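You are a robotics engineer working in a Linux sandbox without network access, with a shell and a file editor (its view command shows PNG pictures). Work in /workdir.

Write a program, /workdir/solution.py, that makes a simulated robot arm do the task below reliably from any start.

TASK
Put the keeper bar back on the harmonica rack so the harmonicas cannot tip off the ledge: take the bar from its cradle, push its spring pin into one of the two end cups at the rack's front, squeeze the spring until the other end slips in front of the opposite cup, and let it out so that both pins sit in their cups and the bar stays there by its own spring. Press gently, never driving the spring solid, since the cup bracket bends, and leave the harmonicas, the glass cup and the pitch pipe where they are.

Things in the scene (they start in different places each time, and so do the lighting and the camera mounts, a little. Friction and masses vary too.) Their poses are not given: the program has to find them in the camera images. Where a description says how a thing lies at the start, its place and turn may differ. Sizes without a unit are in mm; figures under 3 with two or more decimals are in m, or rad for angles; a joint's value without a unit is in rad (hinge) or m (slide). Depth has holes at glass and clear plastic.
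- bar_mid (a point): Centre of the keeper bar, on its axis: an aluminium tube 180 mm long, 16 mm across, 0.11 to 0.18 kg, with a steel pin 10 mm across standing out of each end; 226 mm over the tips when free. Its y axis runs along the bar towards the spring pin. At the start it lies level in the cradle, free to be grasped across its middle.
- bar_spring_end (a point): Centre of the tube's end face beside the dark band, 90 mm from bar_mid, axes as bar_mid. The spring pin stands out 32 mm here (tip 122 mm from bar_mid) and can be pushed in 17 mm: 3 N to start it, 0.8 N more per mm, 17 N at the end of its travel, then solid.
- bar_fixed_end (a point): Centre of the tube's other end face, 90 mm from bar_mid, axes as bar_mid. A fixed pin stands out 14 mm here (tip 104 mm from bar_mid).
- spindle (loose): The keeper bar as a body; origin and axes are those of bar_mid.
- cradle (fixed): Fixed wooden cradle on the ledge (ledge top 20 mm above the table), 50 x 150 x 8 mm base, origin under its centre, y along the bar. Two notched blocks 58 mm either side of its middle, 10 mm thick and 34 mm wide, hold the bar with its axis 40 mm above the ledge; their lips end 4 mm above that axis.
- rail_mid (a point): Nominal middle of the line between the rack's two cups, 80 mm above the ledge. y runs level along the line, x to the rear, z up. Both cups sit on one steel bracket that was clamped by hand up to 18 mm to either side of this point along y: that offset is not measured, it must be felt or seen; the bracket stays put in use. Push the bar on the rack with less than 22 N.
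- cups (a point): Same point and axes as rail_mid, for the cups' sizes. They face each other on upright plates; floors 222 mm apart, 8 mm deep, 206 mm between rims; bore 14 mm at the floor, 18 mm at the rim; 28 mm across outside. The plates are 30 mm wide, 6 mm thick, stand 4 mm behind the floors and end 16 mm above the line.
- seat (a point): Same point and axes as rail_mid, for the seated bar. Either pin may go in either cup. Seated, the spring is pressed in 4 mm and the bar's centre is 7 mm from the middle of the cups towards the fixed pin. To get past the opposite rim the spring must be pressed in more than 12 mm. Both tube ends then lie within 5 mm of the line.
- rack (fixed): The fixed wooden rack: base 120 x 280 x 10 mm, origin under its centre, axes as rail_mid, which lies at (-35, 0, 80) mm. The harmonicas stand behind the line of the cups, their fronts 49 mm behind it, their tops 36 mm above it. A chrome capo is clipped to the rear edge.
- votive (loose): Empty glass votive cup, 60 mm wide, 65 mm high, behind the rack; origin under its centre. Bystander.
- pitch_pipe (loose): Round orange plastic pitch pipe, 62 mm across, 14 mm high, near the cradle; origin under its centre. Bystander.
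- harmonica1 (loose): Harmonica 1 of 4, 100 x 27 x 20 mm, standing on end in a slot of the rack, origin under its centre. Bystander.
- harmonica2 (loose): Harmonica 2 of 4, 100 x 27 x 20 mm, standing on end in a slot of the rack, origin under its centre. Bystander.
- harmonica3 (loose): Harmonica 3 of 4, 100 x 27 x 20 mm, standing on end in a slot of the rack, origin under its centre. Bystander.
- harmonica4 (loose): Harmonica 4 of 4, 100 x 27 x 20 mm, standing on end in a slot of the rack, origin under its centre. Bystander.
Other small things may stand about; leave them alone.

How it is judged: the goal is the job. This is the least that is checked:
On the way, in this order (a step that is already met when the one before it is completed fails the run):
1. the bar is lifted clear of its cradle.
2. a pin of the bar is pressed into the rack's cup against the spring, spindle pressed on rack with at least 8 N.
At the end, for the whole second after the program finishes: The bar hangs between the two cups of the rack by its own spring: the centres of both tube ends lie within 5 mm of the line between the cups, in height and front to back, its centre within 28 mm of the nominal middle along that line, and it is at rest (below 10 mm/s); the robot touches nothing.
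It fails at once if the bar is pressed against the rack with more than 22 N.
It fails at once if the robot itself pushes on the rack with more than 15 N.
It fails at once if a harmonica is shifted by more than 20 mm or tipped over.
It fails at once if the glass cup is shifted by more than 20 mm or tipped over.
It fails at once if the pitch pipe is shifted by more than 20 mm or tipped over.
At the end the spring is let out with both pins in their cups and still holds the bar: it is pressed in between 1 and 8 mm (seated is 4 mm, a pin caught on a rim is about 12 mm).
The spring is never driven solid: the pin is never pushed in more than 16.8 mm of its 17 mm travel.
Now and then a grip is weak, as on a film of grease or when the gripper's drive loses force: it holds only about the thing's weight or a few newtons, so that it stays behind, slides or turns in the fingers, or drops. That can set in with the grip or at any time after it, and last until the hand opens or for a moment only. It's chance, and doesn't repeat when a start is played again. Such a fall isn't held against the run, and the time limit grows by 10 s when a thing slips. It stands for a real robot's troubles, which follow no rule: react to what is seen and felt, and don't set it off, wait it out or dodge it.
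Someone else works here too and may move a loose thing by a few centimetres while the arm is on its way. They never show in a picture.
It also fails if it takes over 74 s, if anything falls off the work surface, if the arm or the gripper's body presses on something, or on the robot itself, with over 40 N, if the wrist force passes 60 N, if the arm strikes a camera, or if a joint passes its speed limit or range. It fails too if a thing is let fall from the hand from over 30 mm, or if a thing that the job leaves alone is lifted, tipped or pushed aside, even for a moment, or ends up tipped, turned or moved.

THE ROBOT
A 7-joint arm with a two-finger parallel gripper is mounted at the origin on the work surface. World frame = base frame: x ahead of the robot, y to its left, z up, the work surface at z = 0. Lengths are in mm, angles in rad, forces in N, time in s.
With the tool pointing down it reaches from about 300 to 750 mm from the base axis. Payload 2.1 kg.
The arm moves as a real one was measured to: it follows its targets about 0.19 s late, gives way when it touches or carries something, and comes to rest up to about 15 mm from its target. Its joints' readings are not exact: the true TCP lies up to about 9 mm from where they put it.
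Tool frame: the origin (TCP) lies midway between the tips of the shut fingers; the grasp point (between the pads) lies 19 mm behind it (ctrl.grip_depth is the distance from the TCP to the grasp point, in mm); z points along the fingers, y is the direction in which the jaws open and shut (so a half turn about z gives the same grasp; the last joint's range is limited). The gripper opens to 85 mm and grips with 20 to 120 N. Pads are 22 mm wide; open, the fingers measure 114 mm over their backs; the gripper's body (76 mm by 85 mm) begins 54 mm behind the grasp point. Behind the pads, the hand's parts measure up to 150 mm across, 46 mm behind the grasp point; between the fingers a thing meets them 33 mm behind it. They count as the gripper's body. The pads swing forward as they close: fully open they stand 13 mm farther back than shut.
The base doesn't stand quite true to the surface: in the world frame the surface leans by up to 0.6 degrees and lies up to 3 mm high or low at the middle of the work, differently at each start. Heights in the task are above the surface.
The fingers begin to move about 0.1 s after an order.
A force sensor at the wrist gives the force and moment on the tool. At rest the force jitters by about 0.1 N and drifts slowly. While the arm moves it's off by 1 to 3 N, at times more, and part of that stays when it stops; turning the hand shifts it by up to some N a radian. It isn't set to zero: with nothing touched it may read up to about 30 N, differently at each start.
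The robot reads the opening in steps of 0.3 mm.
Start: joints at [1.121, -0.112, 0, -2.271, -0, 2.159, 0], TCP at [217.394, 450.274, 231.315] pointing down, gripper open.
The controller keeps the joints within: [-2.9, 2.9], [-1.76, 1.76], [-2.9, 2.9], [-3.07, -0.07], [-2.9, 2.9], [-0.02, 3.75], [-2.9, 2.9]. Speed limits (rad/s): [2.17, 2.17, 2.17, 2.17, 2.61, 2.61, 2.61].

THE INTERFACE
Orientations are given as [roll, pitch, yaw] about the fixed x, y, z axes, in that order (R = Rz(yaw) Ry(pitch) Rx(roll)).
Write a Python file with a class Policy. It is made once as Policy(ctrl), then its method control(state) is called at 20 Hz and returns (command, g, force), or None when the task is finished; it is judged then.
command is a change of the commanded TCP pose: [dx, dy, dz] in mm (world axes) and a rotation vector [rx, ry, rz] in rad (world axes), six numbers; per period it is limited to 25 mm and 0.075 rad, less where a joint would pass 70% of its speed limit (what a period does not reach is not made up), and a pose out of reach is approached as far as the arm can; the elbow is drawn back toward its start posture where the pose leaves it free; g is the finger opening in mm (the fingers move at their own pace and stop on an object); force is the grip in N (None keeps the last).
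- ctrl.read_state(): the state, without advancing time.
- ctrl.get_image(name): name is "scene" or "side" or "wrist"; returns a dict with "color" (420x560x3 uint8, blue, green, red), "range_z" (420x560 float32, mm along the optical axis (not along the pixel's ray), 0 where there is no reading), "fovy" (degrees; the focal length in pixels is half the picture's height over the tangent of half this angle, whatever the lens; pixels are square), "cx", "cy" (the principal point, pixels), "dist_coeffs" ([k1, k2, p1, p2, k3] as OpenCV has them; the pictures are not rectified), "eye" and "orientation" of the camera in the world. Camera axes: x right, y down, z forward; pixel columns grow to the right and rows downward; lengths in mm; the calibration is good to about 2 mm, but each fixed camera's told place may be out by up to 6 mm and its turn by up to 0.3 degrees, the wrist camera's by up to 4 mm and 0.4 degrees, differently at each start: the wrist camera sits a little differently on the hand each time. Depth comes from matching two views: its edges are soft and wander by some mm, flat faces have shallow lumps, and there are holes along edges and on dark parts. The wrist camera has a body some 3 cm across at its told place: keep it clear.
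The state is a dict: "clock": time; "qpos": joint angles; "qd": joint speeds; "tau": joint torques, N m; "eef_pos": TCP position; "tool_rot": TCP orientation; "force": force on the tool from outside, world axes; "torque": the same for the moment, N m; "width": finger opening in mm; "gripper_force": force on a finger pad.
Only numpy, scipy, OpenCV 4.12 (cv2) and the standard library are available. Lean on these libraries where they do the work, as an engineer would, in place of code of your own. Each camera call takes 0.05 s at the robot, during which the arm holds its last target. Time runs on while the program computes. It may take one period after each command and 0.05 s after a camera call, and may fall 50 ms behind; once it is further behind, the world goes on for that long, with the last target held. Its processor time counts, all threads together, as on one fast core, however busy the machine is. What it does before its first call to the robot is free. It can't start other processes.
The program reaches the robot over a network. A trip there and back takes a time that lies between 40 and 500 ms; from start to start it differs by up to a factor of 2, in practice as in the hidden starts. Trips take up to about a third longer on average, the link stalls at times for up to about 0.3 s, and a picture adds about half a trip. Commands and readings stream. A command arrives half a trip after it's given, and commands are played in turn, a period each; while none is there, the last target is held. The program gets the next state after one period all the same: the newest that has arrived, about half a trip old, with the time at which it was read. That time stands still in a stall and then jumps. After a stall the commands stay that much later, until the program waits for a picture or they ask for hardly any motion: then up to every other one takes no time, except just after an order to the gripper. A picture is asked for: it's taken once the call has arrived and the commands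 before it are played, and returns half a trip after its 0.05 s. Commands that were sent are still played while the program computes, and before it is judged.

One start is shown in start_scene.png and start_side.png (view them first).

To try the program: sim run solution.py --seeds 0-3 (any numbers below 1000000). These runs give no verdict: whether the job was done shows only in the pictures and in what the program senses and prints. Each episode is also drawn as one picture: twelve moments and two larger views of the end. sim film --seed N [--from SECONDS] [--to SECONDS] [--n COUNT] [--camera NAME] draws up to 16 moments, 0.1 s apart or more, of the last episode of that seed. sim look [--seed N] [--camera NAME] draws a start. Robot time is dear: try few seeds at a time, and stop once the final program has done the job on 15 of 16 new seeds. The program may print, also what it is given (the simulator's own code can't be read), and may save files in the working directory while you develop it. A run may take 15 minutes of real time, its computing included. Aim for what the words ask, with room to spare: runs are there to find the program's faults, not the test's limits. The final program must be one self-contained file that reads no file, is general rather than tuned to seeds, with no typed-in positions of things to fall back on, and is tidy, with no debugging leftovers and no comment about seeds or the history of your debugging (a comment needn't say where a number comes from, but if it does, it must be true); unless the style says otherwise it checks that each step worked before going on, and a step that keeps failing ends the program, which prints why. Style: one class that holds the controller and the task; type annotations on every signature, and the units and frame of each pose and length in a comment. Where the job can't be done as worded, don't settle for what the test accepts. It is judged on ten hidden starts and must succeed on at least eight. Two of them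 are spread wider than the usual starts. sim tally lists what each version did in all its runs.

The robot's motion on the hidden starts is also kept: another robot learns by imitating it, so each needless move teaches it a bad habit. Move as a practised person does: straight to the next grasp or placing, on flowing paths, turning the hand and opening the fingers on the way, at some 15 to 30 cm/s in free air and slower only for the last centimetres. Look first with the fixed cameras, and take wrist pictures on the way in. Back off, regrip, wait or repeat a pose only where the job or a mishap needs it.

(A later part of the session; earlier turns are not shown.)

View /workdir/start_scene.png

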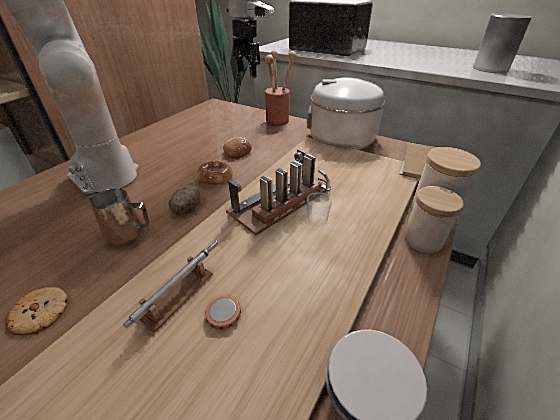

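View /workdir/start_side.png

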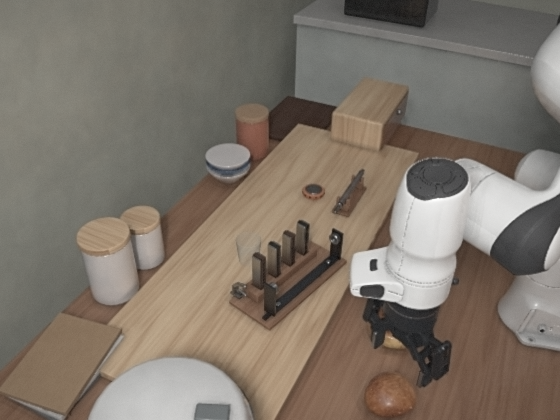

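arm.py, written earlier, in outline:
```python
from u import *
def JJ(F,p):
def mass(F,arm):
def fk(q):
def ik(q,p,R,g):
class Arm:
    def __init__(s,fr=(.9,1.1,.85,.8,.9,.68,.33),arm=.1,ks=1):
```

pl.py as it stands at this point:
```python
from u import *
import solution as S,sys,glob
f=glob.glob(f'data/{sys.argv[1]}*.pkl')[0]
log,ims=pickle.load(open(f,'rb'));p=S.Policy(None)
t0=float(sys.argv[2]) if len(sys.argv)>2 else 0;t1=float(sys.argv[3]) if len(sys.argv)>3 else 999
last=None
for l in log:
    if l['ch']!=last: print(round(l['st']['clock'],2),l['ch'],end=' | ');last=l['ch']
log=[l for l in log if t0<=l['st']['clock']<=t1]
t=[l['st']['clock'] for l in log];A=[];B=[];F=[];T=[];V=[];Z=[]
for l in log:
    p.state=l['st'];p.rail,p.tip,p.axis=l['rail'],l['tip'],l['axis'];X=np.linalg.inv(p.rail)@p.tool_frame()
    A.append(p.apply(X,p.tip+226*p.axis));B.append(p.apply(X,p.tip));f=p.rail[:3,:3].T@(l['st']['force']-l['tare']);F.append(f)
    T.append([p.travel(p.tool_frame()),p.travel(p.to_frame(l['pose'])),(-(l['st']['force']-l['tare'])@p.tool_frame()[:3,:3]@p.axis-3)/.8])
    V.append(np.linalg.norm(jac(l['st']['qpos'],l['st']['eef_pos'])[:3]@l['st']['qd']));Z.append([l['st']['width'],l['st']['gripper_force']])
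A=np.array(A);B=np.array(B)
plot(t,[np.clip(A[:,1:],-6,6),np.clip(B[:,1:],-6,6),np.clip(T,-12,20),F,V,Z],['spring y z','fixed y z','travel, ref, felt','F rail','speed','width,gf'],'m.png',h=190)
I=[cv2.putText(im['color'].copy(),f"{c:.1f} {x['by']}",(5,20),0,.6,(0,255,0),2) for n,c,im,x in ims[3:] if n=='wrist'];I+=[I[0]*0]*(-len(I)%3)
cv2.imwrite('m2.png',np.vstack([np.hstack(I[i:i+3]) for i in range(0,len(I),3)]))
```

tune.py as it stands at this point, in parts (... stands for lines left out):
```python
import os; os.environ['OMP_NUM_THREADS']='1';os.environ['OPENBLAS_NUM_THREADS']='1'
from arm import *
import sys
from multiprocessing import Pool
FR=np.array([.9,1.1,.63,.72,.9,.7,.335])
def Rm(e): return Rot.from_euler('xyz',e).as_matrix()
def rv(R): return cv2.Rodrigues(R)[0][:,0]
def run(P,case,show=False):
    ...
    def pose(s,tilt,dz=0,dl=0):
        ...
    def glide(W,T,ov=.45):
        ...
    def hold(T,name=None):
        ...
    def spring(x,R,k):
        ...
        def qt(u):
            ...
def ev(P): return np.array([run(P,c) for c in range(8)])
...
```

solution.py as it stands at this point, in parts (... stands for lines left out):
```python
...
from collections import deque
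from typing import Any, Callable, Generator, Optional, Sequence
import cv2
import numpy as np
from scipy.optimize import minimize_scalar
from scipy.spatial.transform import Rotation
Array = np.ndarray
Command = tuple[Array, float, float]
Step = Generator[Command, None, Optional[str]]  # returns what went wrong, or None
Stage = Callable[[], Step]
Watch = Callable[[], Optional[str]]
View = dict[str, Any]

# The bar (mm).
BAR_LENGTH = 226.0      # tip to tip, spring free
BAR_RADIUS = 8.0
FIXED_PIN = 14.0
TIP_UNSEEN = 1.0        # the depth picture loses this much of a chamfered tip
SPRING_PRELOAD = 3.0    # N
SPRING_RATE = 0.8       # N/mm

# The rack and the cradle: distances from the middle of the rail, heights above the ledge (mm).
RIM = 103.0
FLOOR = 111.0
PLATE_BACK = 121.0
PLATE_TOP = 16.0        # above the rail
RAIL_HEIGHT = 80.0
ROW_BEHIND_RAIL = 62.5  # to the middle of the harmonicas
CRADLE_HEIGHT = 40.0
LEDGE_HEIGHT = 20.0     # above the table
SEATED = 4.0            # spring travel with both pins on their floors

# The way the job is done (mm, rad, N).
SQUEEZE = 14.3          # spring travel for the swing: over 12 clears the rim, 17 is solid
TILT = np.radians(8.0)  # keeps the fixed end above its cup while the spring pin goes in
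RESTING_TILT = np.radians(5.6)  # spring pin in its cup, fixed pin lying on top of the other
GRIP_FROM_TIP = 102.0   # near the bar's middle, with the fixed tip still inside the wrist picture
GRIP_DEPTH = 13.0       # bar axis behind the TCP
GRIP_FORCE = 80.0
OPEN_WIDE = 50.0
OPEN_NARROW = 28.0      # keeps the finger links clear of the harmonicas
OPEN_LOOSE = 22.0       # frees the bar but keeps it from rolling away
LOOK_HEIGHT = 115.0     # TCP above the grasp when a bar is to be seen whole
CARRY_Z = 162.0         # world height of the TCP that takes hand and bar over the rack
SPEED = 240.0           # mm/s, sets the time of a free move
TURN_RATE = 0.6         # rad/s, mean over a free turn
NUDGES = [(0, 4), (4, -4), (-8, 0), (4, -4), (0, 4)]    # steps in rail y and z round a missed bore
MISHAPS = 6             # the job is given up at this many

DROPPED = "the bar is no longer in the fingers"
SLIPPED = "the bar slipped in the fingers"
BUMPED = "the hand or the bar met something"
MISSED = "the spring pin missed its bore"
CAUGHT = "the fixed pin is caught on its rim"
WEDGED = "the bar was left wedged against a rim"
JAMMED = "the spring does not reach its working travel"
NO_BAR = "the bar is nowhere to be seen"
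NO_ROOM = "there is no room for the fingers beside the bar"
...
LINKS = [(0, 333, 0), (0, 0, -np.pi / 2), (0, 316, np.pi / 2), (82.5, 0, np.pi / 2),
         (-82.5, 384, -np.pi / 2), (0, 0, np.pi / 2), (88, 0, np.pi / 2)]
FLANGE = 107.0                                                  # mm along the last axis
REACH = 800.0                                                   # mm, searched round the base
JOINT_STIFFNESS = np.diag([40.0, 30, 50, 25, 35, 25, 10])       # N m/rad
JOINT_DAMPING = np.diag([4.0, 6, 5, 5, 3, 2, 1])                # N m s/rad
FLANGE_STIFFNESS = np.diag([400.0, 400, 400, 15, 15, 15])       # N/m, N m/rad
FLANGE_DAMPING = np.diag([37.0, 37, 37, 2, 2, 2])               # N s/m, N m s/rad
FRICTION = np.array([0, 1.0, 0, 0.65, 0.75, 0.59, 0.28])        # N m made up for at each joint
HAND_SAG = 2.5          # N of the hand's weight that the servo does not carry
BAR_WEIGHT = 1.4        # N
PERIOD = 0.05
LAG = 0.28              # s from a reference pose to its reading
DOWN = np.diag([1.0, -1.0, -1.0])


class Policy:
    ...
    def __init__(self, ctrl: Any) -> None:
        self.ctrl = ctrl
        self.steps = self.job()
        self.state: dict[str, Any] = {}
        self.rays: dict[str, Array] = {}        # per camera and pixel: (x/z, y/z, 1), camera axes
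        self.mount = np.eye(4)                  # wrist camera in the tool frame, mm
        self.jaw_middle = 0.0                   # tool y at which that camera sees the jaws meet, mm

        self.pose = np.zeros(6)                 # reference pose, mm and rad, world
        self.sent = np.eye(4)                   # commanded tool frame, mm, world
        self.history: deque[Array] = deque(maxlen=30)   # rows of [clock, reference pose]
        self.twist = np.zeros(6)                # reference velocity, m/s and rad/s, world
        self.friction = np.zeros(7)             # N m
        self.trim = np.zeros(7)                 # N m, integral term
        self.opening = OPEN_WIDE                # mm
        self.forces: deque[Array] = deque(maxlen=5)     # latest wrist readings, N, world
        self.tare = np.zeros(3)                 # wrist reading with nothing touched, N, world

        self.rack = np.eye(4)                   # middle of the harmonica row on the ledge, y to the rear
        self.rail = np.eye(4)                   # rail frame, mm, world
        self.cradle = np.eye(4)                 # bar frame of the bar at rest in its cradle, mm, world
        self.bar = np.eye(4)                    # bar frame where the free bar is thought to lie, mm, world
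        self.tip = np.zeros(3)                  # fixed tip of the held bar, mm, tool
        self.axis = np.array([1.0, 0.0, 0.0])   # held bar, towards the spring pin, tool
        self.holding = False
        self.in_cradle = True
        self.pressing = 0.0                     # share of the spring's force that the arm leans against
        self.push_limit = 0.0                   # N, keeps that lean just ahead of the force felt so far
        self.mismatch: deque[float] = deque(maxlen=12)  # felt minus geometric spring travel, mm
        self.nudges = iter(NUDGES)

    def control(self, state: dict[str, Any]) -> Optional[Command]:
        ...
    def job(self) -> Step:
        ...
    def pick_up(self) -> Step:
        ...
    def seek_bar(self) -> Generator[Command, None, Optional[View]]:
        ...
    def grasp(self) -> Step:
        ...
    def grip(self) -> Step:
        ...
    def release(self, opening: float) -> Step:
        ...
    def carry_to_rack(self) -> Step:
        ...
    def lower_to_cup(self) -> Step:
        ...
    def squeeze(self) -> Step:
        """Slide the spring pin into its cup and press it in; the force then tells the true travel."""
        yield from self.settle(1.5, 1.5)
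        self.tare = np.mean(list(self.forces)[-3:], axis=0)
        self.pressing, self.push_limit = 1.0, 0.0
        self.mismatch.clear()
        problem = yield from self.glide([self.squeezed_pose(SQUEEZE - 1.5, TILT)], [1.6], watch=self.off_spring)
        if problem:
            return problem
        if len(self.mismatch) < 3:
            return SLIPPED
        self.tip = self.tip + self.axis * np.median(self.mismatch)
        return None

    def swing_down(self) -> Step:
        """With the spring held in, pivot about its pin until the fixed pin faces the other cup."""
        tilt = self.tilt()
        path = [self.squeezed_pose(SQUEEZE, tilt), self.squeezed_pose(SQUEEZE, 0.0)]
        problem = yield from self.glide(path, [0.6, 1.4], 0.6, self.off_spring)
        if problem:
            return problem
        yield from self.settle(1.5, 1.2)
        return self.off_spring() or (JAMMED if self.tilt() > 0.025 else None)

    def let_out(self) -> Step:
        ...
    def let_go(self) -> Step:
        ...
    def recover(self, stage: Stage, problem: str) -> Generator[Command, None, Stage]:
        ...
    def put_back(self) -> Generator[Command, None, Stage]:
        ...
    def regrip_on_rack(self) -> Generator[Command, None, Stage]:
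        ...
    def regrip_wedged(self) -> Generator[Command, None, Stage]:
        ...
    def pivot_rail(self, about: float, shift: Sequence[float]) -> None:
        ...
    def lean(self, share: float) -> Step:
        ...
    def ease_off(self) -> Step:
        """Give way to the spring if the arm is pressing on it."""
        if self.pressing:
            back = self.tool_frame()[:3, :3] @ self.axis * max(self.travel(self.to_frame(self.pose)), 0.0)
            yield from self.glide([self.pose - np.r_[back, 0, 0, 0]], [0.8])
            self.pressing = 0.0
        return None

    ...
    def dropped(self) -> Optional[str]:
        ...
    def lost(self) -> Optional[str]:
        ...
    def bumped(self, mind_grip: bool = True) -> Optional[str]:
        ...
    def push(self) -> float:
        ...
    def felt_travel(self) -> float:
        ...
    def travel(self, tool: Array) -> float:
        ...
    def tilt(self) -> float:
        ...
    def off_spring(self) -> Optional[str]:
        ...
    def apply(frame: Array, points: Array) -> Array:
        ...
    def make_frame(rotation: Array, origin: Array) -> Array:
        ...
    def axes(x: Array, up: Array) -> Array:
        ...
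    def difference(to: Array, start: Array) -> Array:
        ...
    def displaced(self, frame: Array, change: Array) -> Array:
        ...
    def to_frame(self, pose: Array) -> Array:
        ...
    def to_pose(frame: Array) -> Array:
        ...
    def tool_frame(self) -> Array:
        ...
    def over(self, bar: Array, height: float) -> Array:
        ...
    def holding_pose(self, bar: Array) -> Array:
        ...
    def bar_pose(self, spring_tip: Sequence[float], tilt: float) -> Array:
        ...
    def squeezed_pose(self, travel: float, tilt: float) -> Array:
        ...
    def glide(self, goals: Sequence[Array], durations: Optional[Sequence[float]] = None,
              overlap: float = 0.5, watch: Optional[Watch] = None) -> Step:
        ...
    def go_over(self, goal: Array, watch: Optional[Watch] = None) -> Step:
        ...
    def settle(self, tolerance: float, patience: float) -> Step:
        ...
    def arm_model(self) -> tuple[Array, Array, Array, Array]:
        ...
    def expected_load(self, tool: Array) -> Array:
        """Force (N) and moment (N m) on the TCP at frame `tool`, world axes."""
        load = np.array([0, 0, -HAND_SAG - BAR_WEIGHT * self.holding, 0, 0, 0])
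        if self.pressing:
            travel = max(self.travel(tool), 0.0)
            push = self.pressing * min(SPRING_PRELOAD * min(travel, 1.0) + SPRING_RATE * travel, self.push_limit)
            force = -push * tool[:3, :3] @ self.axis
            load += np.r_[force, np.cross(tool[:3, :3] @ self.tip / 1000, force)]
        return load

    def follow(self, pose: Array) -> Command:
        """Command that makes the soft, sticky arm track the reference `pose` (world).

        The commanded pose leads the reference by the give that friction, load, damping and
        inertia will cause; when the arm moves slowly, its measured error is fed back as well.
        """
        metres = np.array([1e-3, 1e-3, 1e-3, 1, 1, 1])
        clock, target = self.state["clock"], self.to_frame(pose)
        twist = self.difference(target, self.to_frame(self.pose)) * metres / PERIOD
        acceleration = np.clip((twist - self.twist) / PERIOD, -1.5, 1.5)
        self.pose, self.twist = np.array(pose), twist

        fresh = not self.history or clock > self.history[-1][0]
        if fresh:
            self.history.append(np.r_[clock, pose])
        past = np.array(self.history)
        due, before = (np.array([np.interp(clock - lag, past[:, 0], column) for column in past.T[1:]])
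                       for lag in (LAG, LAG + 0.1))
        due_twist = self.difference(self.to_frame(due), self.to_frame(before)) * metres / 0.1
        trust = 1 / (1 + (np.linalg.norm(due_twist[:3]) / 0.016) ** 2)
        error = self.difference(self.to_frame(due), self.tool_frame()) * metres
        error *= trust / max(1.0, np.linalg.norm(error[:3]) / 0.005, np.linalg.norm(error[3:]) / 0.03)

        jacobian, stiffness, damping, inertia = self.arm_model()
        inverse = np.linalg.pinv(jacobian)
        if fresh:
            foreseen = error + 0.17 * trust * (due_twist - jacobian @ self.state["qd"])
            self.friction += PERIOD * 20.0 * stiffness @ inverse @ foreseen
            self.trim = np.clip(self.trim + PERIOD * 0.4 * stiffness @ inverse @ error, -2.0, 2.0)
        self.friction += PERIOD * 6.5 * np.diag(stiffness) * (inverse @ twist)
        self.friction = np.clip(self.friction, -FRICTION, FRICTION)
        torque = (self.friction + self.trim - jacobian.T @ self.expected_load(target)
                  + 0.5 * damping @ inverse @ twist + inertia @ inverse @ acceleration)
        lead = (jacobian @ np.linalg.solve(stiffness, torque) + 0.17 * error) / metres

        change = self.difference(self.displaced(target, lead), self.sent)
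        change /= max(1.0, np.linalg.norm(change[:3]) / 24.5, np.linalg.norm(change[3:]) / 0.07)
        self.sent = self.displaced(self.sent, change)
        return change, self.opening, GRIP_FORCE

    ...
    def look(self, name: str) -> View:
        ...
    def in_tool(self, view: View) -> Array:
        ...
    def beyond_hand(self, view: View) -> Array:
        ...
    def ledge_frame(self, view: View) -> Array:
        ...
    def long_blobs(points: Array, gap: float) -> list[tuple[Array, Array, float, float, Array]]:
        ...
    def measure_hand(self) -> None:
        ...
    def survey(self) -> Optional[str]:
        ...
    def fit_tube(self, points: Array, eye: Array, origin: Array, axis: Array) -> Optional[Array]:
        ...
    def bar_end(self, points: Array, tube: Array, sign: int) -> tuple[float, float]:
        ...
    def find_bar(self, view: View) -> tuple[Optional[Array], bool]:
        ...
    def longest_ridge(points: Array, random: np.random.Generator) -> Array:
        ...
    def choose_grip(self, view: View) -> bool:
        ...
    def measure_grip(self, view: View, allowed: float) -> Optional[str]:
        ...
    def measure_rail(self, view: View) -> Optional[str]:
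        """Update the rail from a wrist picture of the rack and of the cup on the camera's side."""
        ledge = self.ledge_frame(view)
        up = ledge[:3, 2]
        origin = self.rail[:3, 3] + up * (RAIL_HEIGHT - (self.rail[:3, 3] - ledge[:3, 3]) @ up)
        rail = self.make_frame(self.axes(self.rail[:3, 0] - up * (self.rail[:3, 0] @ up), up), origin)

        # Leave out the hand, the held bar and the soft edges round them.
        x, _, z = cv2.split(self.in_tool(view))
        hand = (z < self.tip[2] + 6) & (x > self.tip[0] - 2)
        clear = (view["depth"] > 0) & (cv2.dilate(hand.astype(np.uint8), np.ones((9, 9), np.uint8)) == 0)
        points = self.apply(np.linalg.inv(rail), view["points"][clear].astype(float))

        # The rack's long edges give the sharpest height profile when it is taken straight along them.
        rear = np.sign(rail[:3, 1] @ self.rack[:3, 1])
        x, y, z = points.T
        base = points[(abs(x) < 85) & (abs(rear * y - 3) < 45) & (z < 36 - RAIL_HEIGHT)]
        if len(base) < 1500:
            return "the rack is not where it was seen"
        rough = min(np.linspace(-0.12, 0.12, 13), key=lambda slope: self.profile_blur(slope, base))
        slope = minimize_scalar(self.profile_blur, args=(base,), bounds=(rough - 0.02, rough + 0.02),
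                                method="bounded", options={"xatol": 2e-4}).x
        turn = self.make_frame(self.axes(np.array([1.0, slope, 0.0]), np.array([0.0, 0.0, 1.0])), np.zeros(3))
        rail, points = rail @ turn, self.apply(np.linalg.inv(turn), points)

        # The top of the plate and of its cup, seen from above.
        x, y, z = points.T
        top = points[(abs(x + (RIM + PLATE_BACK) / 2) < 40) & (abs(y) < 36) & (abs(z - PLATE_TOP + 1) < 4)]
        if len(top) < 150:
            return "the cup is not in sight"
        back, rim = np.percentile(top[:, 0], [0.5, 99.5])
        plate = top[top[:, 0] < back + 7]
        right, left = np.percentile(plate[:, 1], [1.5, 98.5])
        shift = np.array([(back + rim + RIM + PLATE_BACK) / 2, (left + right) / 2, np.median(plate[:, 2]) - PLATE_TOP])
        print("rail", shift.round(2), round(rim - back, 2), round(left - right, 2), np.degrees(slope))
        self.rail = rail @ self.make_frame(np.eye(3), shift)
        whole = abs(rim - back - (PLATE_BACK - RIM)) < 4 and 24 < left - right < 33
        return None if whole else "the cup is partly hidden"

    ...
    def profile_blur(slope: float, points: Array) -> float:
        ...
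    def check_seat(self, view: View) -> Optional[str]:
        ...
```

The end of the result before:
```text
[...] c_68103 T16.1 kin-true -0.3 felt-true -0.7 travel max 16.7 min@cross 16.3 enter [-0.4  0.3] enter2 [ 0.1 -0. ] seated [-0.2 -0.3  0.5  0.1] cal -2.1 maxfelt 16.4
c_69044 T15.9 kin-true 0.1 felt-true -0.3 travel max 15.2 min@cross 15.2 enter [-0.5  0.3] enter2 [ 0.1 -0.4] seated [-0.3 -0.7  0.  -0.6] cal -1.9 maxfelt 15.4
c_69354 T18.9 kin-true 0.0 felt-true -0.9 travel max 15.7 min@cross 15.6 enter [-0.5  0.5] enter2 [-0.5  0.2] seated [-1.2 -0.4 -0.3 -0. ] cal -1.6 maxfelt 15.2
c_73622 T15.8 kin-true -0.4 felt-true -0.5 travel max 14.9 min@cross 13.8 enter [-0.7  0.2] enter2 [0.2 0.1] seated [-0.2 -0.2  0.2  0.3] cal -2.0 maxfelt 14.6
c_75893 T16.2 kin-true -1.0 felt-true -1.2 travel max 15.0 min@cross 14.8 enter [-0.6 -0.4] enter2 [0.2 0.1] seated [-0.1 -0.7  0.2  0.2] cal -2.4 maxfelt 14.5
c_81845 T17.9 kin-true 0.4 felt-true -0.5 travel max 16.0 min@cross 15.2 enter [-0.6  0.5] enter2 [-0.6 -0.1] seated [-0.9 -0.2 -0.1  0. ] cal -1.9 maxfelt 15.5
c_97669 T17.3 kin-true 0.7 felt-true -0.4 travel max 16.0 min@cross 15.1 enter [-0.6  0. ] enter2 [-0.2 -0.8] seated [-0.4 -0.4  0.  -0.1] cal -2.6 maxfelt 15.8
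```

```bash
cd /workdir; sed -i 's/np.clip(T,-12,20),F,V,Z\]/np.clip(T,-12,20),np.clip(T,11,18),F,V,[l["trim"] for l in log]]/; s/.travel, ref, felt.,/"travel, ref, felt","zoom",/' pl.py; python3 pl.py c_68103 7
```

View /workdir/m.png

```text
0.0 pick_up/seek_bar/go_over/glide | 3.62 pick_up/grasp/glide | 5.08 pick_up/grasp/settle | 5.28 pick_up/grasp/grip | 5.72 carry_to_rack/go_over/glide | 8.02 lower_to_cup/glide | 9.49 squeeze/settle | 9.7 squeeze/glide | 11.29 swing_down/glide | 12.95 swing_down/settle | 13.24 let_out/glide | 14.24 let_out/lean | 14.59 let_go/release | 15.14 let_go/glide | 16.14  |
```

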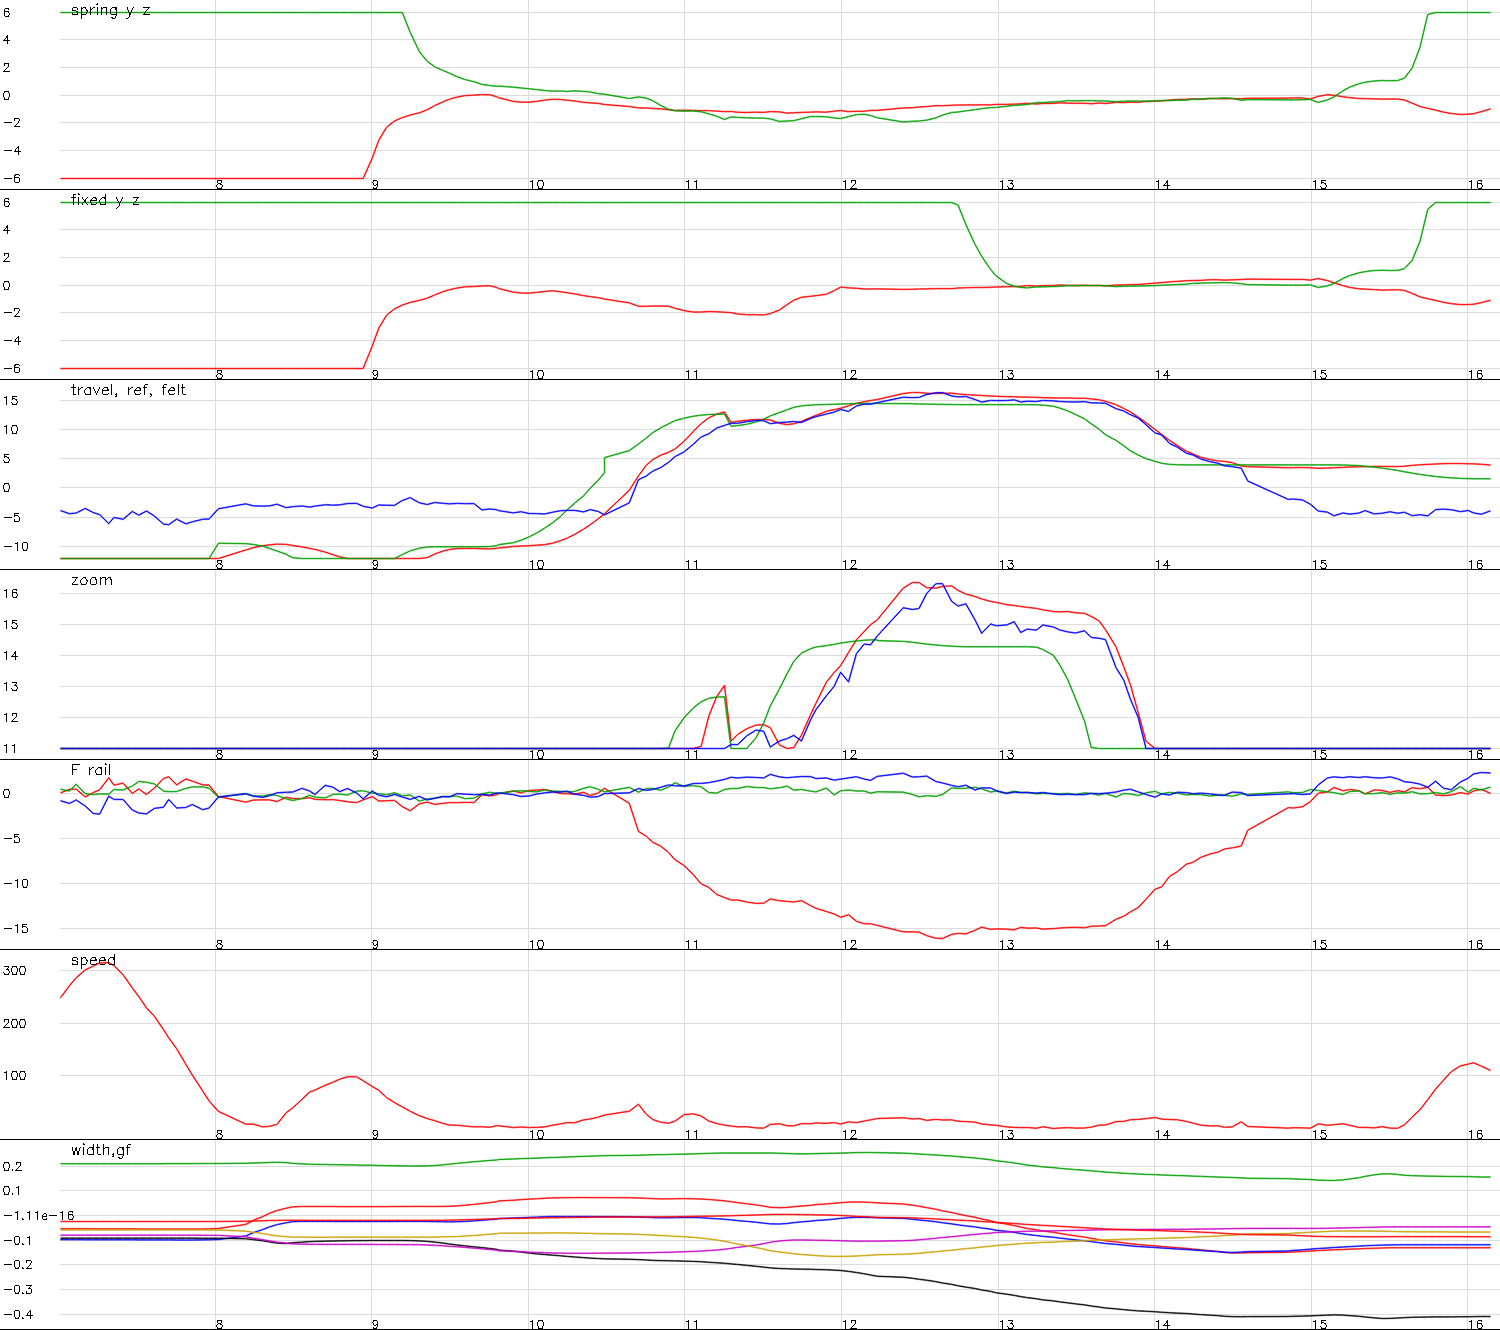

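```bash
cd /workdir; python3 - <<'E'
s=open('solution.py').read()
def R(a,b):
    global s
    assert a in s,a
    s=s.replace(a,b)
R("TIP_UNSEEN = 1.0 ","TIP_UNSEEN = 1.5 ")
R("(back + rim + RIM + PLATE_BACK) / 2, (left","(back + rim + RIM + PLATE_BACK) / 2 + RIM_UNSEEN, (left")
R("RAIL_HEIGHT = 80.0","RIM_UNSEEN = 1.0        # the cup's outline in the depth picture lies this far out\nRAIL_HEIGHT = 80.0")
R("self.push_limit)\n            force","self.push_limit)\n            push += self.pressing * self.push_trim\n            force")
R("        self.mismatch: deque","        self.push_trim = 0.0                    # N, added to that lean to hold the spring's travel\n        self.mismatch: deque")
R("        self.pressing, self.push_limit = 1.0, 0.0","        self.pressing, self.push_limit, self.push_trim = 1.0, 0.0, 0.0")
R('''        problem = yield from self.glide([self.squeezed_pose(SQUEEZE - 1.5, TILT)], [1.6]''','''        problem = yield from self.glide([self.squeezed_pose(SQUEEZE - PRE, TILT)], [1.6]''')
R('''[0.6, 1.4], 0.6, self.off_spring)''','''[TA, TB], OV, self.off_spring)''')
R("MISHAPS = 6 ","PRE,TA,TB,OV,AKP,AKI,AKD=1.5,.6,1.4,.6,0,0,0\nMISHAPS = 6 ")
R('''        self.friction += PERIOD * 6.5''','''            if self.pressing:
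                self.hold_travel(self.travel(self.to_frame(due)), (due_twist - jacobian @ self.state["qd"])[:3] * 1000)
        self.friction += PERIOD * 6.5''')
R('''    def follow(''','''    def hold_travel(self, due: float, speed_error: Array) -> None:
        """Trim the push so that the spring's travel is `due` (mm); `speed_error` in mm/s, world."""
        error = np.clip(due - self.travel(self.tool_frame()), -3.0, 1.0) if due > 10 else 0.0
        self.push_sum = np.clip(self.push_sum + PERIOD * AKI * error, -4.0, 1.5)
        self.push_trim = self.push_sum + AKP * error + AKD * (due>10) * speed_error @ self.rail[:3, 0]

    def follow(''')
R("        self.mismatch.clear()","        self.mismatch.clear(); self.push_sum = 0.0")
open('solution.py','w').write(s)
E
cat > off.py <<'E'
import os; os.environ['OMP_NUM_THREADS']='1';os.environ['OPENBLAS_NUM_THREADS']='1'
from arm import *
import solution as S,sys
from multiprocessing import Pool
FR=np.array([.9,1.1,.63,.72,.9,.7,.335])
def run(P,case,show=None):
    for k,v in P.items(): setattr(S,k,v)
    rng=np.random.default_rng(case);sg=1 if case%2 else -1
    delay=rng.uniform(.16,.3);a=Arm(FR*rng.uniform(.85,1.2,7));p=S.Policy(None)
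    bar=np.array([rng.uniform(480,640),sg*rng.uniform(130,280),47]);by=np.pi/2+rng.uniform(-.4,.4)
    ry=np.pi/2+rng.uniform(-.35,.35);rail=p.make_frame(Rot.from_euler('z',ry).as_matrix(),[rng.uniform(450,630),-sg*rng.uniform(130,280),100])
    p.rail=rail@p.make_frame(np.eye(3),[rng.normal()*.8,0,0]);p.tip=np.array([-102.,0,-13]);st={'ph':0,'anchor':None,'c':0,'z':99}
    def job():
        p.sent=p.tool_frame();p.pose=p.to_pose(p.sent)
        yield from p.glide([np.r_[bar+[0,0,115],0,0,by]]);yield from p.glide([np.r_[bar,0,0,by]]);yield from p.settle(0,1);p.holding=True
        yield from p.go_over(p.bar_pose([96,-38,55],S.TILT));yield from p.settle(0,.25);st['ph']=1
        return (yield from p.lower_to_cup()) or (yield from p.squeeze()) or (yield from p.swing_down()) or (yield from p.let_out())
    Ri=rail[:3,:3]
    def ext(x,R):
        W=np.r_[0,0,-2.9-1.4*p.holding,0,0,0]
        if st['ph']:
            ax=Ri.T@R[:,0];tip=Ri.T@(x+R@[124,0,-13]-rail[:3,3]);c=tip[0]-111;st['c']=c;f=tip-226*ax;st['z']=f[2];st['f']=f
            if c>0 and abs(tip[2])<12:
                tip=tip-ax*c
                if st['anchor'] is None: st['anchor']=tip.copy()
                F=-ax*min(3+.8*c,c*6);l=(st['anchor']-tip)*[0,1,1]*2;n=np.linalg.norm(l);m=.25*np.linalg.norm(F)
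                if n>m: l*=m/n;st['anchor']=tip+l/2
                F=Ri@(F+l);W=W+np.r_[F,np.cross(R@[124-c,0,-13]/1000,F)]
        return W
    g=job();QT=[q0];cp,cR,_=fk(q0);k=0;L=[];a.W=np.zeros(6);bias=0
    while 1:
        x,R,_=fk(a.q);bias=bias*.97+rng.normal(0,.07,3)
        p.state=dict(clock=k*.05,qpos=a.q,qd=a.v+rng.normal(0,.002,7),eef_pos=x,tool_rot=Rot.from_matrix(R).as_euler('xyz'),width=13,gripper_force=80);p.forces.append(a.W[:3]+rng.normal(0,.15,3)+bias)
        try:c=next(g)[0]
        except StopIteration as e: res=e.value;break
        cp=cp+c[:3];cR=cv2.Rodrigues(c[3:])[0]@cR;QT.append(ik(QT[-1],cp,cR,.038))
        def qt(u):
            z=max(k+u+1-delay/.05,0);i=int(z);return QT[i]+(z-i)*(QT[i+1]-QT[i])
        a.step(qt,.05,ext,dt=.01);k+=1
        if st['ph']:L.append((st['c'],st['z'],p.push_trim))
    L=np.array(L);cr=(L[:,1]<20)&(L[:,1]>2)
    if show: return L
    return [L[:,0].max(),L[cr,0].min() if cr.any() else 0,len(L)*.05,res is not None]
def ev(P): return np.array([run(P,c) for c in range(12)])
if __name__=='__main__':
    np.set_printoptions(precision=2,suppress=True,linewidth=150)
    P0=dict(SQUEEZE=14.3,PRE=1.5,TA=.6,TB=1.4,OV=.6,AKP=0,AKI=0,AKD=0);P0.update(eval(sys.argv[1]));V=[{}]+eval(sys.argv[2])
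    with Pool(4) as p:
        for v,r in zip(V,p.map(ev,[{**P0,**v} for v in V])): print('max %.2f/%.2f  min %.2f/%.2f T %.1f bad %d'%(r[:,0].mean(),r[:,0].max(),r[:,1].mean(),r[:,1].min(),r[:,2].mean(),r[:,3].sum()),v)
    L=[run(P0,c,1)[40:140] for c in range(6)];n=min(map(len,L));L=np.array([l[:n] for l in L])
    plot(np.arange(n)*.05,[np.clip(L[...,0].T,9,18),L[...,1].T,L[...,2].T],['c','z','trim'],'m.png',h=250)
E
python3 off.py '{}' '[dict(AKI=1.5),dict(AKI=1.5,AKP=.5),dict(AKI=2.5,AKP=.5),dict(AKI=1.5,AKP=.5,AKD=.05),dict(AKI=1,AKP=.8,AKD=.08),dict(TB=1.8),dict(TA=1.,OV=1,TB=1.6),dict(TA=1.,OV=1,TB=1.6,AKI=1.5,AKP=.5),dict(TA=1.,OV=1,TB=1.6,AKI=1.5,AKP=.5,PRE=2.5),dict(TA=1.,OV=1,TB=2,AKI=1.5,AKP=.5,PRE=1),dict(TA=.6,OV=1,TB=2,AKI=1.5,AKP=.5,PRE=1)]'
```

View /workdir/m.png

```text
max 15.17/16.84  min 14.66/13.51 T 6.6 bad 0 {}
max 15.32/17.12  min 14.51/13.30 T 6.6 bad 0 {'AKI': 1.5}
max 15.45/17.13  min 14.31/13.26 T 6.6 bad 0 {'AKI': 1.5, 'AKP': 0.5}
max 15.54/17.35  min 14.19/13.33 T 6.6 bad 0 {'AKI': 2.5, 'AKP': 0.5}
max 15.55/17.01  min 14.11/12.90 T 6.6 bad 0 {'AKI': 1.5, 'AKP': 0.5, 'AKD': 0.05}
max 16.93/17.94  min 11.56/0.00 T 5.8 bad 5 {'AKI': 1, 'AKP': 0.8, 'AKD': 0.08}
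max 15.13/16.67  min 14.63/13.53 T 7.0 bad 0 {'TB': 1.8}
max 14.96/16.60  min 14.44/13.25 T 6.6 bad 0 {'TA': 1.0, 'OV': 1, 'TB': 1.6}
max 15.03/16.37  min 14.34/13.26 T 6.5 bad 0 {'TA': 1.0, 'OV': 1, 'TB': 1.6, 'AKI': 1.5, 'AKP': 0.5}
max 15.01/16.25  min 14.25/12.91 T 6.5 bad 0 {'TA': 1.0, 'OV': 1, 'TB': 1.6, 'AKI': 1.5, 'AKP': 0.5, 'PRE': 2.5}
max 15.10/16.35  min 14.40/13.20 T 6.9 bad 0 {'TA': 1.0, 'OV': 1, 'TB': 2, 'AKI': 1.5, 'AKP': 0.5, 'PRE': 1}
max 15.22/16.99  min 14.42/13.37 T 6.9 bad 0 {'TA': 0.6, 'OV': 1, 'TB': 2, 'AKI': 1.5, 'AKP': 0.5, 'PRE': 1}
```

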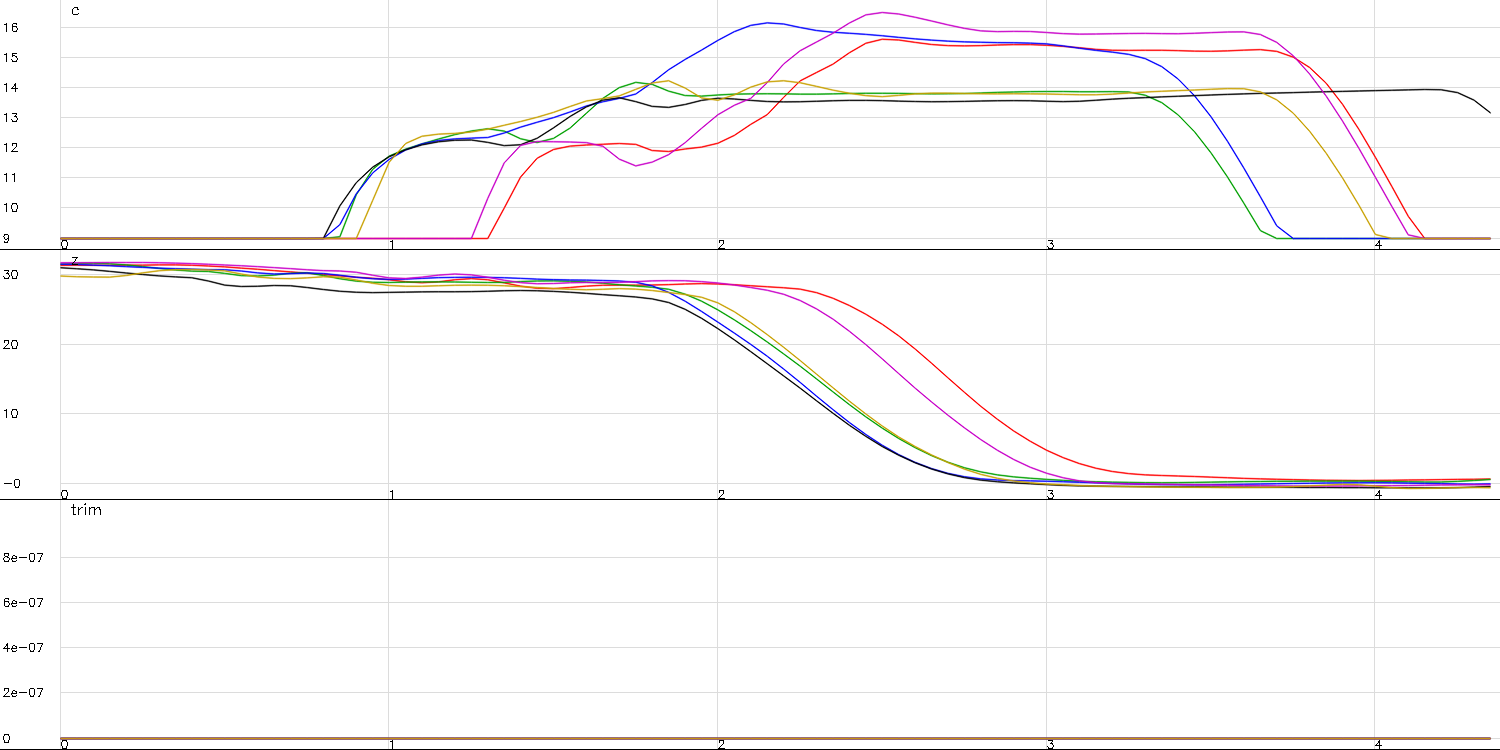

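```bash
cd /workdir; python3 - <<'E'
s=open('solution.py').read()
def R(a,b):
    global s
    assert a in s,a
    s=s.replace(a,b)
R("self.friction += PERIOD * 6.5 * np.diag(stiffness) * (inverse @ twist)","elbow_drift = -ELBOW_RETURN * self.state[\"qpos\"][2] * (np.eye(7) - inverse @ jacobian)[2]\n        self.friction += PERIOD * 6.5 * np.diag(stiffness) * (inverse @ twist + elbow_drift)")
R("self.friction += PERIOD * 20.0 * stiffness @ inverse @ foreseen","self.friction += PERIOD * 20.0 * np.array([G13,1,G13,1,1,1,1]) * (stiffness @ inverse @ foreseen)")
R("HAND_SAG =","G13=1\nELBOW_RETURN = 0.76     # 1/s, at which the controller draws the third joint back to zero\nHAND_SAG =")
open('solution.py','w').write(s)
s=open('off.py').read()
s=s.replace("    rng=np","    S.FRICTION=np.array([.9*P['F13'],1,.63*P['F13'],.65,.75,.59,.28])\n    rng=np").replace("AKD=0)","AKD=0,F13=0,G13=1,ELBOW_RETURN=.76)")
s=s.replace("p.push_trim))","p.push_trim,np.hypot(*st['tip'][1:]),np.hypot(*st['f'][1:])))").replace("st['f']=f","st['f']=f;st['tip']=tip")
s=s.replace("res is not None]","res is not None,L[np.argmax(L[:,0]>-7),3],L[-24,4]]").replace("bad %d'","bad %d e1 %.2f/%.2f e2 %.2f/%.2f'").replace("r[:,3].sum())","r[:,3].sum(),r[:,4].mean(),r[:,4].max(),r[:,5].mean(),r[:,5].max())").replace("range(12)])","range(16)])")
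open('off.py','w').write(s)
E
python3 off.py 'dict(F13=.85,G13=.3,TA=.9,OV=.9,TB=1.6)' '[dict(F13=0),dict(F13=.6),dict(F13=1),dict(G13=0),dict(G13=1),dict(ELBOW_RETURN=0),dict(ELBOW_RETURN=1.2),dict(AKI=1),dict(AKI=1,AKP=.3),dict(PRE=1),dict(PRE=.5,TA=.6)]'
```

View /workdir/m.png

```text
max 14.93/16.35  min 14.44/13.50 T 6.6 bad 0 e1 0.62/1.47 e2 0.64/1.26 {}
max 15.12/16.75  min 14.63/13.54 T 6.6 bad 0 e1 0.60/1.51 e2 0.51/1.06 {'F13': 0}
max 14.98/16.38  min 14.50/13.51 T 6.6 bad 0 e1 0.61/1.48 e2 0.63/1.35 {'F13': 0.6}
max 14.89/16.22  min 14.40/13.50 T 6.6 bad 0 e1 0.64/1.46 e2 0.66/1.31 {'F13': 1}
max 14.93/16.36  min 14.44/13.50 T 6.6 bad 0 e1 0.62/1.47 e2 0.64/1.26 {'G13': 0}
max 14.95/16.35  min 14.45/13.50 T 6.6 bad 0 e1 0.62/1.47 e2 0.64/1.25 {'G13': 1}
max 14.97/16.40  min 14.43/13.30 T 6.9 bad 0 e1 1.04/2.37 e2 0.61/1.13 {'ELBOW_RETURN': 0}
max 14.90/16.39  min 14.43/13.51 T 6.7 bad 0 e1 0.68/1.63 e2 0.64/1.27 {'ELBOW_RETURN': 1.2}
max 15.07/16.37  min 14.35/13.34 T 6.6 bad 0 e1 0.62/1.47 e2 0.66/1.21 {'AKI': 1}
max 15.10/16.40  min 14.37/13.46 T 6.6 bad 0 e1 0.62/1.47 e2 0.66/1.21 {'AKI': 1, 'AKP': 0.3}
max 14.97/16.32  min 14.46/13.51 T 6.6 bad 0 e1 0.64/1.49 e2 0.63/1.23 {'PRE': 1}
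max 15.05/16.41  min 14.49/13.53 T 6.6 bad 0 e1 0.63/1.51 e2 0.62/1.24 {'PRE': 0.5, 'TA': 0.6}
```

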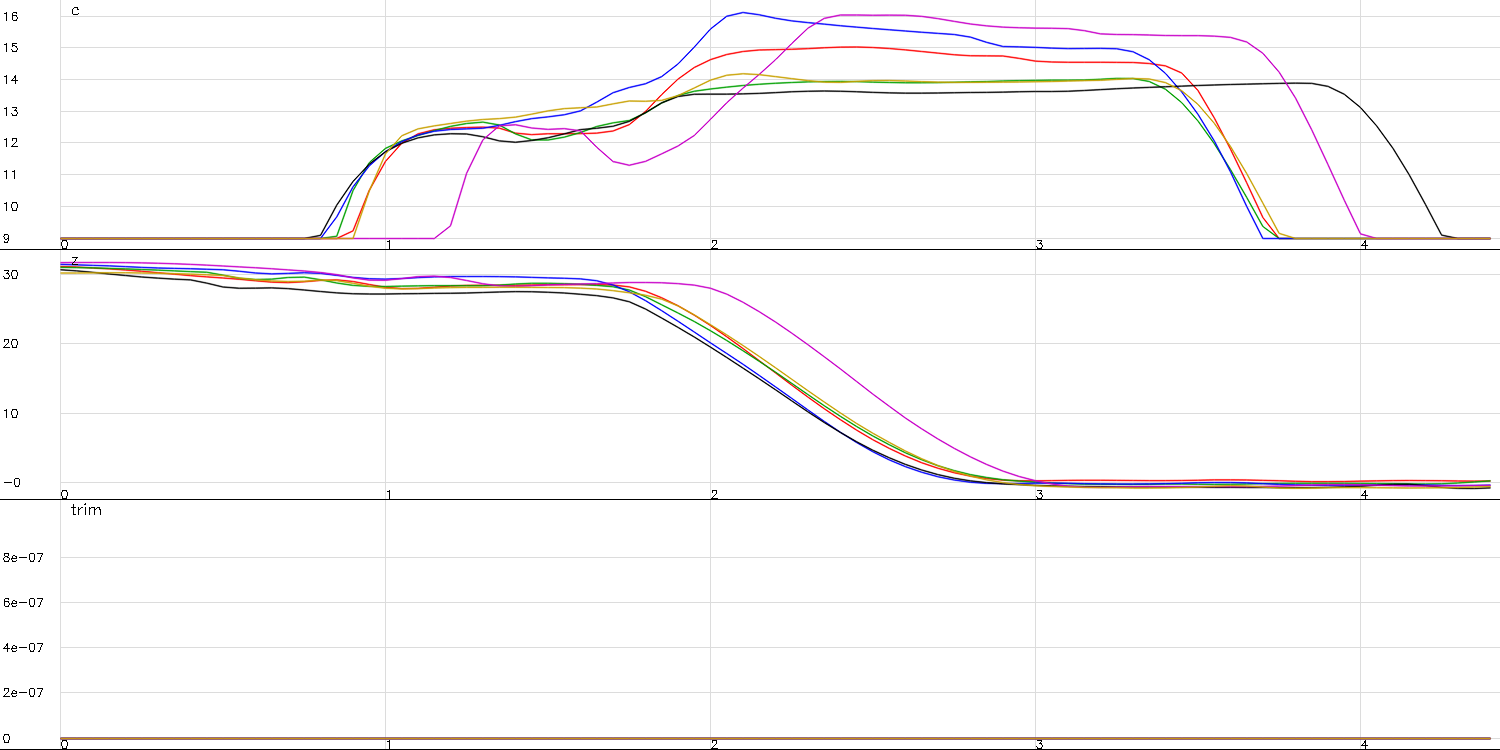

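```bash
cd /workdir; sed -i 's/np.hypot(\*st\[.f.\]\[1:\])))/np.hypot(*st["f"][1:]),*(-a.lam),*p.friction,*(a.v*20),*p.trim,p.travel(p.to_frame(p.pose)),p.travel(p.tool_frame())))/' off.py; cat > o2.py <<'E'
from off import *
P=dict(SQUEEZE=14.3,PRE=1.5,AKP=0,AKI=0,AKD=0,ELBOW_RETURN=.76,F13=.85,G13=.3,TA=.9,OV=.9,TB=1.6)
o=[]
for c in (2,4):
    L=run(P,c,1)[35:130]
    plot(np.arange(len(L))*.05,[np.clip(L[:,[0,-2,-1]],9,18)]+[np.clip(L[:,[5+j,12+j,19+j,26+j]],-1.3,1.3) for j in range(7)],['c']+list(range(1,8)),'a.png',W=800,h=150);o.append(cv2.imread('a.png'))
cv2.imwrite('m.png',np.hstack(o))
E
python3 o2.py
```

View /workdir/m.png

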